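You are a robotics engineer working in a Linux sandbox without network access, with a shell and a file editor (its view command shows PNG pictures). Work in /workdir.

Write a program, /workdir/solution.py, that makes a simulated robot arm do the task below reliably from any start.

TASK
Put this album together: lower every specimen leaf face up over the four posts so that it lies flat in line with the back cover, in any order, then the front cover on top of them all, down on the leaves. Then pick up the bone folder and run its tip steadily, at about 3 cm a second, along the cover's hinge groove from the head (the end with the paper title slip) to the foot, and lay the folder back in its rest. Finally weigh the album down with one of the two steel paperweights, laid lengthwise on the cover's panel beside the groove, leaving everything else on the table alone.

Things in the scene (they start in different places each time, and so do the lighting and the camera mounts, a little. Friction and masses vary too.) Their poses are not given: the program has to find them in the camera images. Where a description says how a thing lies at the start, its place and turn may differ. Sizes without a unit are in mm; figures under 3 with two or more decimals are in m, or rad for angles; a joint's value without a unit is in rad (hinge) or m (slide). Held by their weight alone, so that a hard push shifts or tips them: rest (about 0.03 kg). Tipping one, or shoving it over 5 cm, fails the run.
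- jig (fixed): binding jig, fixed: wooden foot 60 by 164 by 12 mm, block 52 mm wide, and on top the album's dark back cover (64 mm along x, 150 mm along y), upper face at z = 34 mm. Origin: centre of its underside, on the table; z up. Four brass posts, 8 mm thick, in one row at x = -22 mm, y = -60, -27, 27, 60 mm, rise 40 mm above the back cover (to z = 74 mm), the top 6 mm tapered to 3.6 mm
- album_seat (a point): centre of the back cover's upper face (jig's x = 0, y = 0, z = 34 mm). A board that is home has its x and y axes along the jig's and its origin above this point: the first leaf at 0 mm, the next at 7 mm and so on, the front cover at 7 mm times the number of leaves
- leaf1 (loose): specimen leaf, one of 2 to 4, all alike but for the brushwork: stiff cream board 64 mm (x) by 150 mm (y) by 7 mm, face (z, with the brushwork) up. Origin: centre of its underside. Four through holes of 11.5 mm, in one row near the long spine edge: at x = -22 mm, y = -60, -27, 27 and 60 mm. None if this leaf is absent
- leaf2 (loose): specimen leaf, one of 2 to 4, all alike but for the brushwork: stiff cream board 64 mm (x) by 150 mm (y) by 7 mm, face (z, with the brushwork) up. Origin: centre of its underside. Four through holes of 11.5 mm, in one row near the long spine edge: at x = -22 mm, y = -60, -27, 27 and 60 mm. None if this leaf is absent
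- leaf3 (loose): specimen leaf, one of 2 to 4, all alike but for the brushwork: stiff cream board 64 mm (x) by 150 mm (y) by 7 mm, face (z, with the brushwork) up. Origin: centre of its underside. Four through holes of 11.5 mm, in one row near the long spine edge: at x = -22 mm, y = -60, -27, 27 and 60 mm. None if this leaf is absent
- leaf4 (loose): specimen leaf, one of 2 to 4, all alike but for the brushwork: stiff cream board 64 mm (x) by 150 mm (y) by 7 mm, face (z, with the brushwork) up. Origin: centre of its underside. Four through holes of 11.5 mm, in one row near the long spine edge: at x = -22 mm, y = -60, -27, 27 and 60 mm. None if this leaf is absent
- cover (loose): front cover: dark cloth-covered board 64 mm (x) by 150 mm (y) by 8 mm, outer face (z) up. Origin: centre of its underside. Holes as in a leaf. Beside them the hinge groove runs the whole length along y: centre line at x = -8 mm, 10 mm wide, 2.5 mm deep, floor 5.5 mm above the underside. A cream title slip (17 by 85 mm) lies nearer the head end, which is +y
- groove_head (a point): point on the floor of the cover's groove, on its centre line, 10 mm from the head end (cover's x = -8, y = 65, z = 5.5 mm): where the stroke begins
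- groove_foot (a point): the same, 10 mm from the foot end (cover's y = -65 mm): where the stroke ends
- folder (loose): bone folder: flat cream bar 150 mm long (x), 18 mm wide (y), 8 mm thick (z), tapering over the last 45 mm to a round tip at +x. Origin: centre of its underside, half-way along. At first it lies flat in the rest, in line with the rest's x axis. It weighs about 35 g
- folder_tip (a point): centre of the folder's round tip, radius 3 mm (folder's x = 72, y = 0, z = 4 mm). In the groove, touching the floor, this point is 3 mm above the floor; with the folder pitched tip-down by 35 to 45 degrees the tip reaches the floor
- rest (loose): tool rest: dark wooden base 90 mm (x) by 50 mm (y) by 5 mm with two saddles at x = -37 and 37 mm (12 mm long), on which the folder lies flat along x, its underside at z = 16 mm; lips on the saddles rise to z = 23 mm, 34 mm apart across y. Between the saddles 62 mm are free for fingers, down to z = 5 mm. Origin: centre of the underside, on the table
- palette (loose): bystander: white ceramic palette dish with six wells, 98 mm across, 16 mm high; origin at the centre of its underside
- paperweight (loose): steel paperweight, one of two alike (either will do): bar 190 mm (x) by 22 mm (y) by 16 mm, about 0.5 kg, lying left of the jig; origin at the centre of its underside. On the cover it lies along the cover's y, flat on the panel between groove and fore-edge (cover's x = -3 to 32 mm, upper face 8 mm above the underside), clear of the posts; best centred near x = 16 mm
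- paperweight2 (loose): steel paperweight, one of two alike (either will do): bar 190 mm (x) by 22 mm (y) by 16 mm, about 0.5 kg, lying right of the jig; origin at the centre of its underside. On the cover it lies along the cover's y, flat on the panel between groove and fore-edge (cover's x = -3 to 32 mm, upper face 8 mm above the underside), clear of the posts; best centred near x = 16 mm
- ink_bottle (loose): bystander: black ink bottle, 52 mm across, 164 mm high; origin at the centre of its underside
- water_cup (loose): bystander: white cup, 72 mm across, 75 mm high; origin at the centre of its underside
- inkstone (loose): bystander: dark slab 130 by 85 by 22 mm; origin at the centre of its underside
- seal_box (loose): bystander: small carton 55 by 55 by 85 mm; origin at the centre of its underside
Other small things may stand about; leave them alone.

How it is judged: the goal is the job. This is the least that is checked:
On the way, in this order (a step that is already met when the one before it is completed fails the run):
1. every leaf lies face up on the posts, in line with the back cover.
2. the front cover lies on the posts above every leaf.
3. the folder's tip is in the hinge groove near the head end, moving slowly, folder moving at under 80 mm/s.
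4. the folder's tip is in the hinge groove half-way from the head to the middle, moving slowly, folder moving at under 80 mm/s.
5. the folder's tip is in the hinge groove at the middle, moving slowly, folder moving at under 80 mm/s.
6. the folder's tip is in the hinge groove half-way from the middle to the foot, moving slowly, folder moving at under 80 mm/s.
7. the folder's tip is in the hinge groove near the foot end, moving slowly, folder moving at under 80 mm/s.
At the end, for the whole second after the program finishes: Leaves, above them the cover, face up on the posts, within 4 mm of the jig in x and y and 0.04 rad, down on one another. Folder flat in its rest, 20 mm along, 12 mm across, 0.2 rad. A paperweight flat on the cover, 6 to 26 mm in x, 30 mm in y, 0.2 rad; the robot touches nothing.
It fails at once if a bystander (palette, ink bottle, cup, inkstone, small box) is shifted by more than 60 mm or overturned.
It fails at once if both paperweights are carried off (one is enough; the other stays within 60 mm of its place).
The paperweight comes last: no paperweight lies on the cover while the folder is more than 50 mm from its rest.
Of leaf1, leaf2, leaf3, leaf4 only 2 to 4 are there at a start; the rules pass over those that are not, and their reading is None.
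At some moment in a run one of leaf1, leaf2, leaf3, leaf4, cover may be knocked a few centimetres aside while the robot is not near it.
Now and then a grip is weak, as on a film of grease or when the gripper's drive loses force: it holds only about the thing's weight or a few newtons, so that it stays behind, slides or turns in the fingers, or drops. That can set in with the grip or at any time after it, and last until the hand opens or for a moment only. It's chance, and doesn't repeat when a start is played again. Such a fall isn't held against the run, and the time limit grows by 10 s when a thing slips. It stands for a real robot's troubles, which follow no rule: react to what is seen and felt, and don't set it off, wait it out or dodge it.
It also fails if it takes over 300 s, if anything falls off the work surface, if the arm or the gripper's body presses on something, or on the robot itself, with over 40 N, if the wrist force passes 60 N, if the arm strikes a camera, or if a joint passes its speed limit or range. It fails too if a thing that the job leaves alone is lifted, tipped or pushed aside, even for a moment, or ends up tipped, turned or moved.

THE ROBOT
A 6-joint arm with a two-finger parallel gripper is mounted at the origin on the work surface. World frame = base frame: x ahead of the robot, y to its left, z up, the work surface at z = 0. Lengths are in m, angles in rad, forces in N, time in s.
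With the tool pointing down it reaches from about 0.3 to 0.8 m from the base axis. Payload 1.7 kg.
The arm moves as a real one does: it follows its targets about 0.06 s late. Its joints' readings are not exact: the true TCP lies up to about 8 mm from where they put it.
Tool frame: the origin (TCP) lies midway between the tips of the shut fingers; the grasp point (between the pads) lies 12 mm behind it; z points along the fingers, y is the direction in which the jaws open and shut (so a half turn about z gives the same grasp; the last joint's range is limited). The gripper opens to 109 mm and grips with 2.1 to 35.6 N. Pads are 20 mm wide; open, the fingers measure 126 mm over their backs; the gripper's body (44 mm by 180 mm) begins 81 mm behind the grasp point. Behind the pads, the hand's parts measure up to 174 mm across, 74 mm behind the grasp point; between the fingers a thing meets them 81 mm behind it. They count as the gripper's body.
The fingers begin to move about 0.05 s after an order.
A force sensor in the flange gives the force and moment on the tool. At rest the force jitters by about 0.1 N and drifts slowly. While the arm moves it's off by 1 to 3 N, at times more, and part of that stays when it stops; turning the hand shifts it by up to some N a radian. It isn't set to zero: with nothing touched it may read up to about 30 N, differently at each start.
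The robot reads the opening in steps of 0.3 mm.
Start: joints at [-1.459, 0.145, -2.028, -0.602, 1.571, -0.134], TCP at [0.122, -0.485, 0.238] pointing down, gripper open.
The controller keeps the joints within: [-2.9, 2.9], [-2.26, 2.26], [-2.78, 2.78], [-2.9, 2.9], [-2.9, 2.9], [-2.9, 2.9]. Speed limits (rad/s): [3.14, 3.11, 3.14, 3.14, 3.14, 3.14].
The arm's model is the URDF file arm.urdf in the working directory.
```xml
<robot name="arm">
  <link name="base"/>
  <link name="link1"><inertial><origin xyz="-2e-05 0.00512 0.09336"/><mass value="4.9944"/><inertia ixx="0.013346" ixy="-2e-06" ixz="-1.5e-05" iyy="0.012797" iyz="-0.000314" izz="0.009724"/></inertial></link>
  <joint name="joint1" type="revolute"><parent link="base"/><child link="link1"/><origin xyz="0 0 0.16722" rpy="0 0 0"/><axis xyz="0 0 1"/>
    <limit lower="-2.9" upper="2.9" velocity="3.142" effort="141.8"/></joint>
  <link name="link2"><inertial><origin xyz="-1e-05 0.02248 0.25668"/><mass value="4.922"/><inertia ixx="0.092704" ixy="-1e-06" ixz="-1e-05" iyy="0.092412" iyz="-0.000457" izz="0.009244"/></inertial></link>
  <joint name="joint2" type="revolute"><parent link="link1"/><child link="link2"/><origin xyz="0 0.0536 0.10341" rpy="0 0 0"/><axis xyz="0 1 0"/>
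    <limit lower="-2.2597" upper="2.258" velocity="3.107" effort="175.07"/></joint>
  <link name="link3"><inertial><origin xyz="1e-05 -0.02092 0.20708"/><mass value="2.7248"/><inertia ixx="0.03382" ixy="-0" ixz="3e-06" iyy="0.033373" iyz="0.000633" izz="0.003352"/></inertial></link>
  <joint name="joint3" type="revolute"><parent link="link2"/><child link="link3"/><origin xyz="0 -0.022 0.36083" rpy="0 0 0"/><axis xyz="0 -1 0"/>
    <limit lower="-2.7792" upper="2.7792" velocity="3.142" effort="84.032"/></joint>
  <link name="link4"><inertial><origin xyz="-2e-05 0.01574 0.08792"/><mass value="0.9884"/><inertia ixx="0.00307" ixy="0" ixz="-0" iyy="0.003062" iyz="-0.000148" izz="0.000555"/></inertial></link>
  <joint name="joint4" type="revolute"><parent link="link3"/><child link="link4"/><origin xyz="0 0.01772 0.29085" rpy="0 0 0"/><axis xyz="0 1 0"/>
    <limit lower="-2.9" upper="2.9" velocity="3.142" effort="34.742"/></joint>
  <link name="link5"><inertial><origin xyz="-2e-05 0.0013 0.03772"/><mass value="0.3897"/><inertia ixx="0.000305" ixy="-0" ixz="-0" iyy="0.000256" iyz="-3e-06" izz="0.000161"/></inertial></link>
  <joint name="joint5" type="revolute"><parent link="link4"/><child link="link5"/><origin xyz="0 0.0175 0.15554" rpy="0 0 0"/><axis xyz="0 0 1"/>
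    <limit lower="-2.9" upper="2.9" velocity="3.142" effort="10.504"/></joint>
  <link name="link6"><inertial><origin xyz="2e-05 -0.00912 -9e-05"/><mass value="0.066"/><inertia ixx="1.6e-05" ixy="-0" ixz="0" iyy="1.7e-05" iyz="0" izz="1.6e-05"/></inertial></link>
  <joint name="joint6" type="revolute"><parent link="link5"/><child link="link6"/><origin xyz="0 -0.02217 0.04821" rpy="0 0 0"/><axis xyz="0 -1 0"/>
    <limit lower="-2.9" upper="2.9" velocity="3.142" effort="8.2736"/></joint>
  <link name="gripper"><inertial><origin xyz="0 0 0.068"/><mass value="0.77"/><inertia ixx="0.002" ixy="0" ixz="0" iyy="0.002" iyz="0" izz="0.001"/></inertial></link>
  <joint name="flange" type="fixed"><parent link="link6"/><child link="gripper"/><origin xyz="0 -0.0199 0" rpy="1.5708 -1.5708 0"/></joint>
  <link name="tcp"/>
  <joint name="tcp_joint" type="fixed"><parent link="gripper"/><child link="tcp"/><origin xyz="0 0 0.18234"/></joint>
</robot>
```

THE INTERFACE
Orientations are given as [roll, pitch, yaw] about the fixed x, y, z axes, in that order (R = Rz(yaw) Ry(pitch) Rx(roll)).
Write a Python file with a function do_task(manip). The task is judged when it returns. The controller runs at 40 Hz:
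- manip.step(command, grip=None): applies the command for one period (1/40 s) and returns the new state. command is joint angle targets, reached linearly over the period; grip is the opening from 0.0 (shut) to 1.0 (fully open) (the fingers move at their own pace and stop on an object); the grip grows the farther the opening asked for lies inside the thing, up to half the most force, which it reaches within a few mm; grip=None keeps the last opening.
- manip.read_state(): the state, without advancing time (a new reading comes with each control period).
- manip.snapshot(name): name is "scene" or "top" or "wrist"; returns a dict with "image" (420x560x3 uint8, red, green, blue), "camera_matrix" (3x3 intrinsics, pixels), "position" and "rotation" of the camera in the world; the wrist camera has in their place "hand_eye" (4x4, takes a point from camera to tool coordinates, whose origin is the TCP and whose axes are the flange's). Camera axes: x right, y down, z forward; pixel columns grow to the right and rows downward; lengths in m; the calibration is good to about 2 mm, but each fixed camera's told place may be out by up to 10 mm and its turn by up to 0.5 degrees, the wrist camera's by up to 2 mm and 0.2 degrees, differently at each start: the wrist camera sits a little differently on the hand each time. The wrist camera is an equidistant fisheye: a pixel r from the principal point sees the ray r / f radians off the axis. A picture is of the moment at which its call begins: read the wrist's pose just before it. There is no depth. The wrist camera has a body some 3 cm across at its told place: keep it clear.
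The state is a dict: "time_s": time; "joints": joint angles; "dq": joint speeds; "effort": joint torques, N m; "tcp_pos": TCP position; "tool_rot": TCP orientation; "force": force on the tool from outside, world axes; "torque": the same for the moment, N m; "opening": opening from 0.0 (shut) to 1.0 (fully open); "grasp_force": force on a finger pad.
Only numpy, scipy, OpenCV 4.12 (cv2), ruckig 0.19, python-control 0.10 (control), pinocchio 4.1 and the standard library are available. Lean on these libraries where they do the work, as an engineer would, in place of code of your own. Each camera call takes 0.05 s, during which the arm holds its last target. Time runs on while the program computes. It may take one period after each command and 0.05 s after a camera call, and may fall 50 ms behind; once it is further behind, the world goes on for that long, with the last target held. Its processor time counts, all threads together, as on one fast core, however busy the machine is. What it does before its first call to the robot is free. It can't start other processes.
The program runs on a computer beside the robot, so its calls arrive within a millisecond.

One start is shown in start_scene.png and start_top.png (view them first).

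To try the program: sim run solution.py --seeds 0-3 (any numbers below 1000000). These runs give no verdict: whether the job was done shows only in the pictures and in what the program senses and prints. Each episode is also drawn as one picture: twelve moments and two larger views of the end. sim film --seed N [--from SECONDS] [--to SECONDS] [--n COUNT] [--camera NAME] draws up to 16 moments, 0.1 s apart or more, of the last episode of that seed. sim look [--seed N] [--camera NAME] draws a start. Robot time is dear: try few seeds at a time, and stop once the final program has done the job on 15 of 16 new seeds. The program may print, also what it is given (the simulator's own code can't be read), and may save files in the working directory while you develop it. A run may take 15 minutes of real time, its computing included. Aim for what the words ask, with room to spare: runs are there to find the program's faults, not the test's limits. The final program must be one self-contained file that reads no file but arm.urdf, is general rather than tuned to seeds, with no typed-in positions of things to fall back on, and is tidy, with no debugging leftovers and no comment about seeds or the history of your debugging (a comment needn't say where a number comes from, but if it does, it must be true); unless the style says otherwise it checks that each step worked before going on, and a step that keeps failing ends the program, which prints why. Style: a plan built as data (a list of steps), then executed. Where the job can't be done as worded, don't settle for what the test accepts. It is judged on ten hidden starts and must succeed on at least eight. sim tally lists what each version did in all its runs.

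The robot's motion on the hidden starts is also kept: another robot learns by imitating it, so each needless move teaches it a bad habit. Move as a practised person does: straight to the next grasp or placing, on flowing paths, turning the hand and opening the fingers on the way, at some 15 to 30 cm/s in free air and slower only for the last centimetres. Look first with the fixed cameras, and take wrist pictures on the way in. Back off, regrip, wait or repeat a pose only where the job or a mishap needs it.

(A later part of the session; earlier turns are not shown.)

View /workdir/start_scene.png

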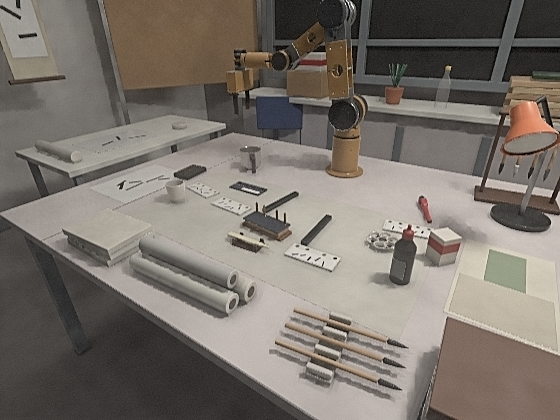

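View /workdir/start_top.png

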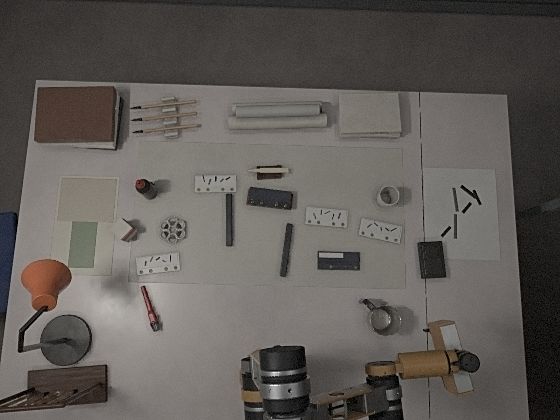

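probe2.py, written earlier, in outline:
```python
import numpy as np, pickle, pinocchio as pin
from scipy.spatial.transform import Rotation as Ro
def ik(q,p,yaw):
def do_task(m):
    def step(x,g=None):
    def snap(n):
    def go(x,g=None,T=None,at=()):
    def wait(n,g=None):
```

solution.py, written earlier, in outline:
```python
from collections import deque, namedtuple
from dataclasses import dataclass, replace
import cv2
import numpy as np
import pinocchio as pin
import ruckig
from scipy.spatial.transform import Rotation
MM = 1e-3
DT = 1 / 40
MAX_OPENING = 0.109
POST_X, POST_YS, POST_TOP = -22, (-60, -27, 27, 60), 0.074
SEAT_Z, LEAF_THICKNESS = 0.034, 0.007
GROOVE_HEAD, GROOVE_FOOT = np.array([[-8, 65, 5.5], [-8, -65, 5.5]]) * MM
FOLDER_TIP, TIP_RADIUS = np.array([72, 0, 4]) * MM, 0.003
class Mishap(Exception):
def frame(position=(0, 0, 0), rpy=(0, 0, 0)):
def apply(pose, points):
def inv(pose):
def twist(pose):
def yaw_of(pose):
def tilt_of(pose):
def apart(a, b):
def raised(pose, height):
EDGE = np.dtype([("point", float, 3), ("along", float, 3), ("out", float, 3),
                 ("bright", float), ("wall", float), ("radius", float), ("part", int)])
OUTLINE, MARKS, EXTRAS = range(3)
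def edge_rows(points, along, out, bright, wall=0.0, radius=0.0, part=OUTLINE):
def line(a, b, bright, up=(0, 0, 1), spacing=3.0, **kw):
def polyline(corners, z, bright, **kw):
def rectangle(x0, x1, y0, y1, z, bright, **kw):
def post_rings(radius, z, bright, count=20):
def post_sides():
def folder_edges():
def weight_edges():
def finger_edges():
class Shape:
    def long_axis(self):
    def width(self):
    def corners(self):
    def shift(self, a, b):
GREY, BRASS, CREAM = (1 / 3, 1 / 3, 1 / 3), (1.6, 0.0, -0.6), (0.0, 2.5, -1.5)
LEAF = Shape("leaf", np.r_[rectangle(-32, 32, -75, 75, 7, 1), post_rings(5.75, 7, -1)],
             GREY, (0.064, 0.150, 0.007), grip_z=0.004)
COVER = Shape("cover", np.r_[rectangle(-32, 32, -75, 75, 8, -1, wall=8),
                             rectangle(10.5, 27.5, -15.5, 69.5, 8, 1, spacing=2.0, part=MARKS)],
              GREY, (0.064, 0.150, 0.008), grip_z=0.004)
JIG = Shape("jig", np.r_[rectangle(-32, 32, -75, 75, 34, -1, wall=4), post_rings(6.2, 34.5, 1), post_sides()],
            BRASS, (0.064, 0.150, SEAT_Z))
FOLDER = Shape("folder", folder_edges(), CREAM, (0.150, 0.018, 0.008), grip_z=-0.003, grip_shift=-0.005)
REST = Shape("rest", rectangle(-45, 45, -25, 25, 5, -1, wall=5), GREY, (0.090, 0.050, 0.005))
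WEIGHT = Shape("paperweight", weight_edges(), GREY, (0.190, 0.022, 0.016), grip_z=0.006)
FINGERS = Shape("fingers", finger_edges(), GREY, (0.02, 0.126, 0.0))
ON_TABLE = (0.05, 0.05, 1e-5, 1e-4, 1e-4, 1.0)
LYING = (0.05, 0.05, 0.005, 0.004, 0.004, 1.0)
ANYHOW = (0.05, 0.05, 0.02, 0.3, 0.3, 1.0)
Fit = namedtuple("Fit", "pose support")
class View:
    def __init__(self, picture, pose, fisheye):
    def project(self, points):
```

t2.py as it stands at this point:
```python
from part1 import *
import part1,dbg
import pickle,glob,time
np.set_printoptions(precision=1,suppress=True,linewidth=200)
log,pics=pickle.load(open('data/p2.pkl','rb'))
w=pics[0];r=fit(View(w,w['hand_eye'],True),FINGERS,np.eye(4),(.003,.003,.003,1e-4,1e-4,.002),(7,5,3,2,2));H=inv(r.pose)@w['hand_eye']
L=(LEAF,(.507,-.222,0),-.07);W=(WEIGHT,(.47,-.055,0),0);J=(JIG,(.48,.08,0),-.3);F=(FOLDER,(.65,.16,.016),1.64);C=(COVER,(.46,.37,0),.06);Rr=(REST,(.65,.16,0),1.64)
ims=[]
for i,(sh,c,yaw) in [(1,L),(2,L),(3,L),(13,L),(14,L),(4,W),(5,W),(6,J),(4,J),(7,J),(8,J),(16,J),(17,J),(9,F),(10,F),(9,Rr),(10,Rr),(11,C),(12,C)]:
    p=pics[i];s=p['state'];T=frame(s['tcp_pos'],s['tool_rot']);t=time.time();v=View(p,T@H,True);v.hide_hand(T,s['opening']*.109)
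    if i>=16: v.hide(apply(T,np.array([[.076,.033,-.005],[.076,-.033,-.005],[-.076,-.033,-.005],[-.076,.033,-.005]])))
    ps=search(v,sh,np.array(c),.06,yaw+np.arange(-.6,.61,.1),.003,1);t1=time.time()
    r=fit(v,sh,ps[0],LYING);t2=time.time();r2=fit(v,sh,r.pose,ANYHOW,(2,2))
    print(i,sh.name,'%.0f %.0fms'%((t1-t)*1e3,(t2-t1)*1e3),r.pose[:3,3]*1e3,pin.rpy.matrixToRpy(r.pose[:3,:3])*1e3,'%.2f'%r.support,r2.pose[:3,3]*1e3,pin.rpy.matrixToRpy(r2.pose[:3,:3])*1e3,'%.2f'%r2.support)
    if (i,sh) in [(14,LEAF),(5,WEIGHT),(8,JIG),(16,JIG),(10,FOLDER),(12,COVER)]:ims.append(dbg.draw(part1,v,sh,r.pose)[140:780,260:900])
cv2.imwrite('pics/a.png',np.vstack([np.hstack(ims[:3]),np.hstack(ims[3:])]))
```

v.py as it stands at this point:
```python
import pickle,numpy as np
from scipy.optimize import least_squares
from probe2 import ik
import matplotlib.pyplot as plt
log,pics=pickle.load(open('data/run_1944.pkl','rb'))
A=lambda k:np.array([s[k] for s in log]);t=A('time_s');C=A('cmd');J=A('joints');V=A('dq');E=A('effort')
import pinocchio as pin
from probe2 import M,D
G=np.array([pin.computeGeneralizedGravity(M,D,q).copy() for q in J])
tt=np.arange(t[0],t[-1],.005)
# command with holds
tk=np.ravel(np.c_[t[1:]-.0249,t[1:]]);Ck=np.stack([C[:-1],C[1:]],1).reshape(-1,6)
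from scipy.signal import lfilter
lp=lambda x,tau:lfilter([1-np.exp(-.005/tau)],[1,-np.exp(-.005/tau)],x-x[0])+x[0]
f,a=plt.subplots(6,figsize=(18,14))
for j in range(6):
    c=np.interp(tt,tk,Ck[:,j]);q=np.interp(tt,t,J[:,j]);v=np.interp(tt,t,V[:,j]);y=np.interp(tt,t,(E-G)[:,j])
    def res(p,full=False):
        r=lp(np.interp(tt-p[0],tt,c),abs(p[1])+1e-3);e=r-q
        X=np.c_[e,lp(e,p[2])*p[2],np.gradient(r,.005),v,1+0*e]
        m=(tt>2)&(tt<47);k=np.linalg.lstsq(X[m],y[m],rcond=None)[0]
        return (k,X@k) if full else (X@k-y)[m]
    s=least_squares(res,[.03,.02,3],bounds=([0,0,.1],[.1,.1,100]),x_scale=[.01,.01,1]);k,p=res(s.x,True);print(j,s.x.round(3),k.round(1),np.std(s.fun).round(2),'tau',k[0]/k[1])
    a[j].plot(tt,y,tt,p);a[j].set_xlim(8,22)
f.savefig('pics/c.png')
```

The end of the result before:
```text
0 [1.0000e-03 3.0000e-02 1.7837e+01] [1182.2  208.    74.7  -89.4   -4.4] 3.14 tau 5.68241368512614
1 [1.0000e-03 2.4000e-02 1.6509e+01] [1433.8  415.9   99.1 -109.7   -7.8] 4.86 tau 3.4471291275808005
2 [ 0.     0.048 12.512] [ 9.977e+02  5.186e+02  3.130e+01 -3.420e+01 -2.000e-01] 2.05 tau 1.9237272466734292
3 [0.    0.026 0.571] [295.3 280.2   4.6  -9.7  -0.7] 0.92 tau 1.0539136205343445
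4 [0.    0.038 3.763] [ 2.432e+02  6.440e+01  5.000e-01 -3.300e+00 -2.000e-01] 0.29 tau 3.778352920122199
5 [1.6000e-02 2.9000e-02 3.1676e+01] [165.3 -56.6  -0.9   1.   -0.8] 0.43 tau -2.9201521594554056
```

```bash
cd /workdir; cat > v.py <<'E'
import pickle,numpy as np
from scipy.optimize import least_squares
import matplotlib.pyplot as plt
from probe2 import ik
from scipy.signal import lfilter
lp=lambda x,tau:lfilter([1-np.exp(-.005/tau)],[1,-np.exp(-.005/tau)],x-x[0])+x[0]
f,a=plt.subplots(6,2,figsize=(19,14))
for n,(fn,t0,t1) in enumerate((('data/p2.pkl',9.5,23),('data/run_1944.pkl',2,47))):
  log,pics=pickle.load(open(fn,'rb'))
  A=lambda k:np.array([s[k] for s in log]);t=A('time_s');C=A('cmd');J=A('joints')
  if n==0:
    q=J[0];Q=[]
    for c in C:q=ik(q,c[:3],c[3]);Q.append(np.clip(q,-2.9,2.9))
    C=np.array(Q)
  tt=np.arange(t[0],t[-1],.005)
  tk=np.ravel(np.c_[t[1:]-.0249,t[1:]]);Ck=np.stack([C[:-1],C[1:]],1).reshape(-1,6)
  for j in range(6):
    c=np.interp(tt,tk,Ck[:,j]);m=(t>t0)&(t<t1)
    def res(p,full=False):
        r=lp(np.interp(tt-p[0],tt,c),p[1]);l=np.zeros(len(r))
        for i in range(1,len(r)):l[i]=min(1,max(-1,l[i-1]+(r[i]-r[i-1])/p[3]))
        v=np.gradient(r,.005);ac=lp(np.gradient(v,.005),.03);hp=lambda x:x-lp(x,p[2])
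        X=np.c_[[np.interp(t,tt,x) for x in (hp(l),l,hp(v),hp(ac))]].T;y=J[:,j]-np.interp(t,tt,r)
        k=np.linalg.lstsq(X[m],y[m],rcond=None)[0]
        return (k,X@k,y) if full else (X@k-y)[m]*1e3
    s=least_squares(res,[.03,.025,.4,.002],bounds=([0,0.005,.05,.0002],[.1,.1,5,.01]),x_scale=[.01,.01,.1,.001],diff_step=1e-3);k,p,y=res(s.x,True);print(j,s.x.round(4),(k*1e3).round(2),np.std(s.fun).round(2))
    a[j,n].plot(t,y*1e3,t,p*1e3);a[j,n].set_xlim(9.5,22);a[j,n].set_ylim(-12,12)
f.tight_layout();f.savefig('pics/c.png')
E
python3 v.py
```

View /workdir/pics/c.png

```text
0 [0.0335 0.0145 0.6101 0.01  ] [ 0.77 -0.29 -6.37 -0.71] 1.35
1 [3.0000e-02 4.2900e-02 3.6408e+00 2.9000e-03] [-6.71  5.36 18.01 -3.14] 1.92
2 [0.0118 0.0416 0.9147 0.0039] [-5.36  1.92  1.27 -1.36] 1.32
3 [0.0082 0.0433 0.7654 0.0044] [-5.72  0.96  0.32 -0.07] 1.18
4 [0.000e+00 5.000e-03 3.363e-01 2.000e-04] [-1.530000e+00  2.400000e-01  1.696834e+04  1.772400e+03] 0.01
5 [0.02   0.0299 0.6407 0.0013] [-1.81  0.1   0.97  0.63] 0.29
0 [0.026  0.0368 1.6229 0.0025] [-3.86  1.78  8.96 -1.82] 1.12
1 [0.0192 0.0315 0.1739 0.0033] [ -1.68  -0.82 -24.92  -0.46] 1.96
2 [0.0328 0.025  1.2331 0.0033] [-4.28  1.45  3.2  -0.46] 1.24
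3 [0.0481 0.0088 0.4131 0.0014] [-4.13  0.5   5.18  0.59] 1.61
4 [2.1100e-02 2.8400e-02 1.6526e+00 1.1000e-03] [-1.54  0.32 -0.51  0.36] 0.41
5 [2.6000e-02 2.5800e-02 1.2665e+00 1.2000e-03] [-1.96  0.69  2.02  0.22] 0.51
```

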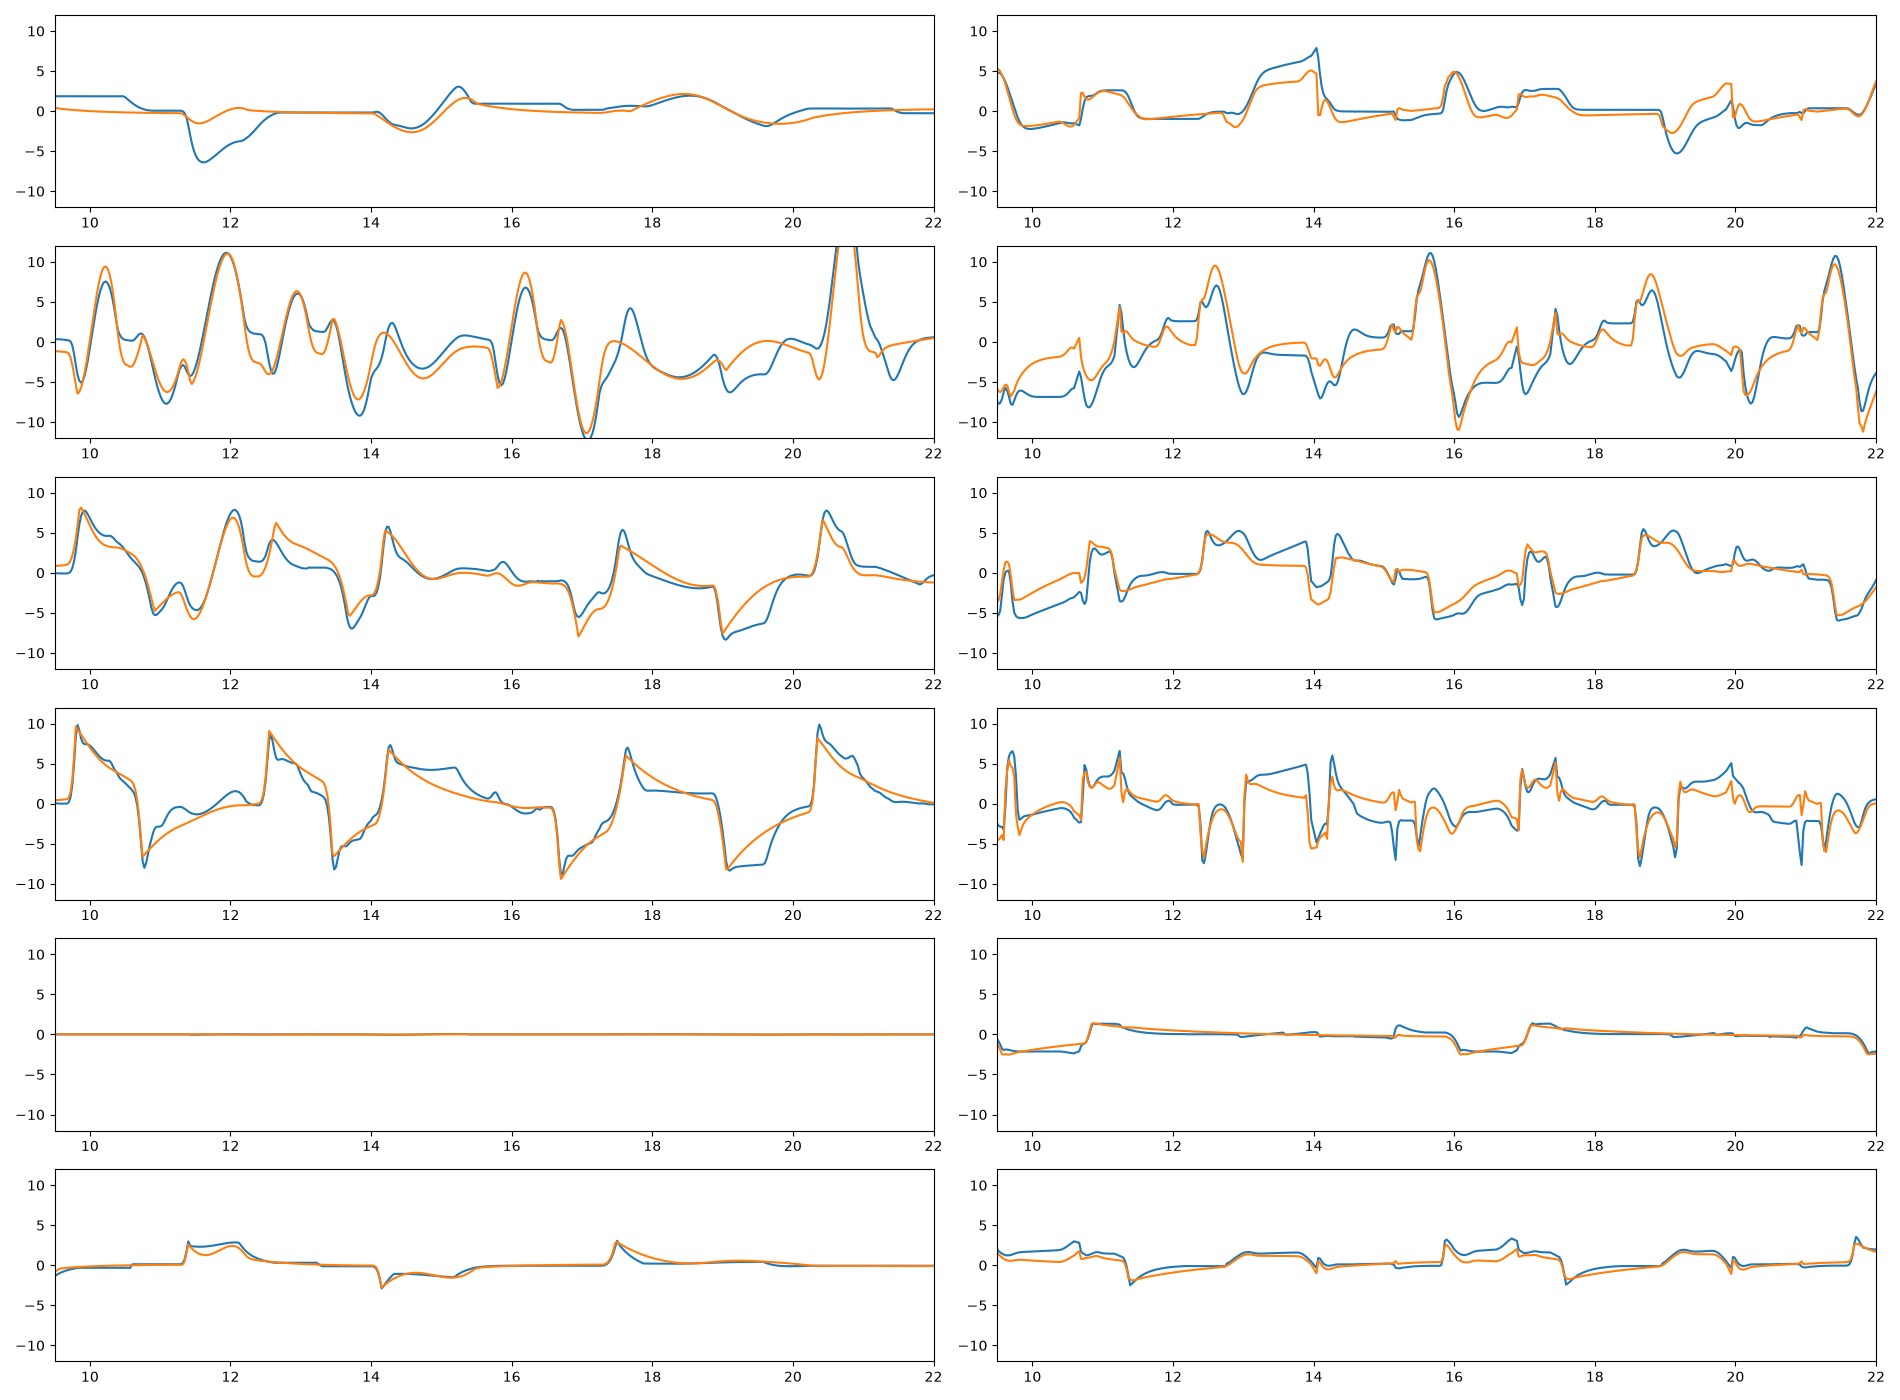

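```bash
cd /workdir; cat >> dbg.py <<'E'
import pickle
def load(S,tag):
    log,pics=pickle.load(open('data/run_%s.pkl'%tag,'rb'));w=pics[0]
    r=S.fit(S.View(w,w['hand_eye'],True),S.FINGERS,np.eye(4),(.003,.003,.003,1e-4,1e-4,.002),(7,5,3,2,2));H=S.inv(r.pose)@w['hand_eye']
    def view(i):
        p=pics[i];s=p['state'];T=S.frame(s['tcp_pos'],s['tool_rot']);v=S.View(p,T@H,True);v.hide_hand(T,s['opening']*.109);v.tool=T;return v
    return log,pics,view
def ortho(v,pose,z,hx,hy,res=.2):
    a,b=np.meshgrid(np.arange(-hx,hx,res)/1e3,np.arange(hy,-hy,-res)/1e3)
    uv=v.project(np.stack([a,b,0*a+z],-1)@pose[:3,:3].T+pose[:3,3]).astype('f')
    im=cv2.convertScaleAbs(cv2.remap(v.image,uv,None,cv2.INTER_CUBIC)[...,::-1],alpha=1.3);im[::25,::6]=(0,255,0);im[::6,::25]=(0,255,0);return im
E
cat > t3.py <<'E'
import solution as S,dbg,cv2,numpy as np
from solution import *
np.set_printoptions(precision=1,suppress=True,linewidth=200)
log,pics,view=dbg.load(S,'1944');ims=[]
for i,sh,c,yaw in [(38,WEIGHT,(.458,-.054,-.0058),0.02),(39,WEIGHT,(.458,-.054,-.0058),0.02),(40,WEIGHT,(.458,-.054,-.0058),0.02),(31,FOLDER,(.64,.155,.0102),1.64),(32,FOLDER,(.64,.155,.0102),1.64),(33,FOLDER,(.64,.155,.0102),1.64)]:
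    v=view(i);p=frame(c,(0,0,yaw));r=fit(v,sh,p,ON_TABLE);r2=fit(v,sh,r.pose,LYING);print(i,r.pose[:3,3]*1e3,r.support,r2.pose[:3,3]*1e3,r2.support)
    im=dbg.ortho(v,r.pose,sh.size[2],100,15,.125);ims.append(im)
cv2.imwrite('pics/a.png',np.vstack(ims))
E
python3 t3.py
```

View /workdir/pics/a.png

```text
38 [457.1 -52.9  -5.8] 0.9672131147540983 [457.2 -52.9  -5.4] 0.9508196721311475
39 [457.5 -53.1  -5.8] 0.9918032786885246 [457.8 -53.7 -10.7] 0.5
40 [457.7 -53.5  -5.8] 0.6060606060606061 [458.3 -55.1 -13.1] 1.0
31 [639.4 156.8  10.2] 0.5185185185185185 [639.9 154.7   6.5] 0.7962962962962963
32 [639.8 155.2  10.2] 0.5555555555555556 [640.6 153.3   5.6] 0.6666666666666666
33 [641.4 154.7  10.2] 0.5185185185185185 [642.  154.2   6.4] 0.6111111111111112
```

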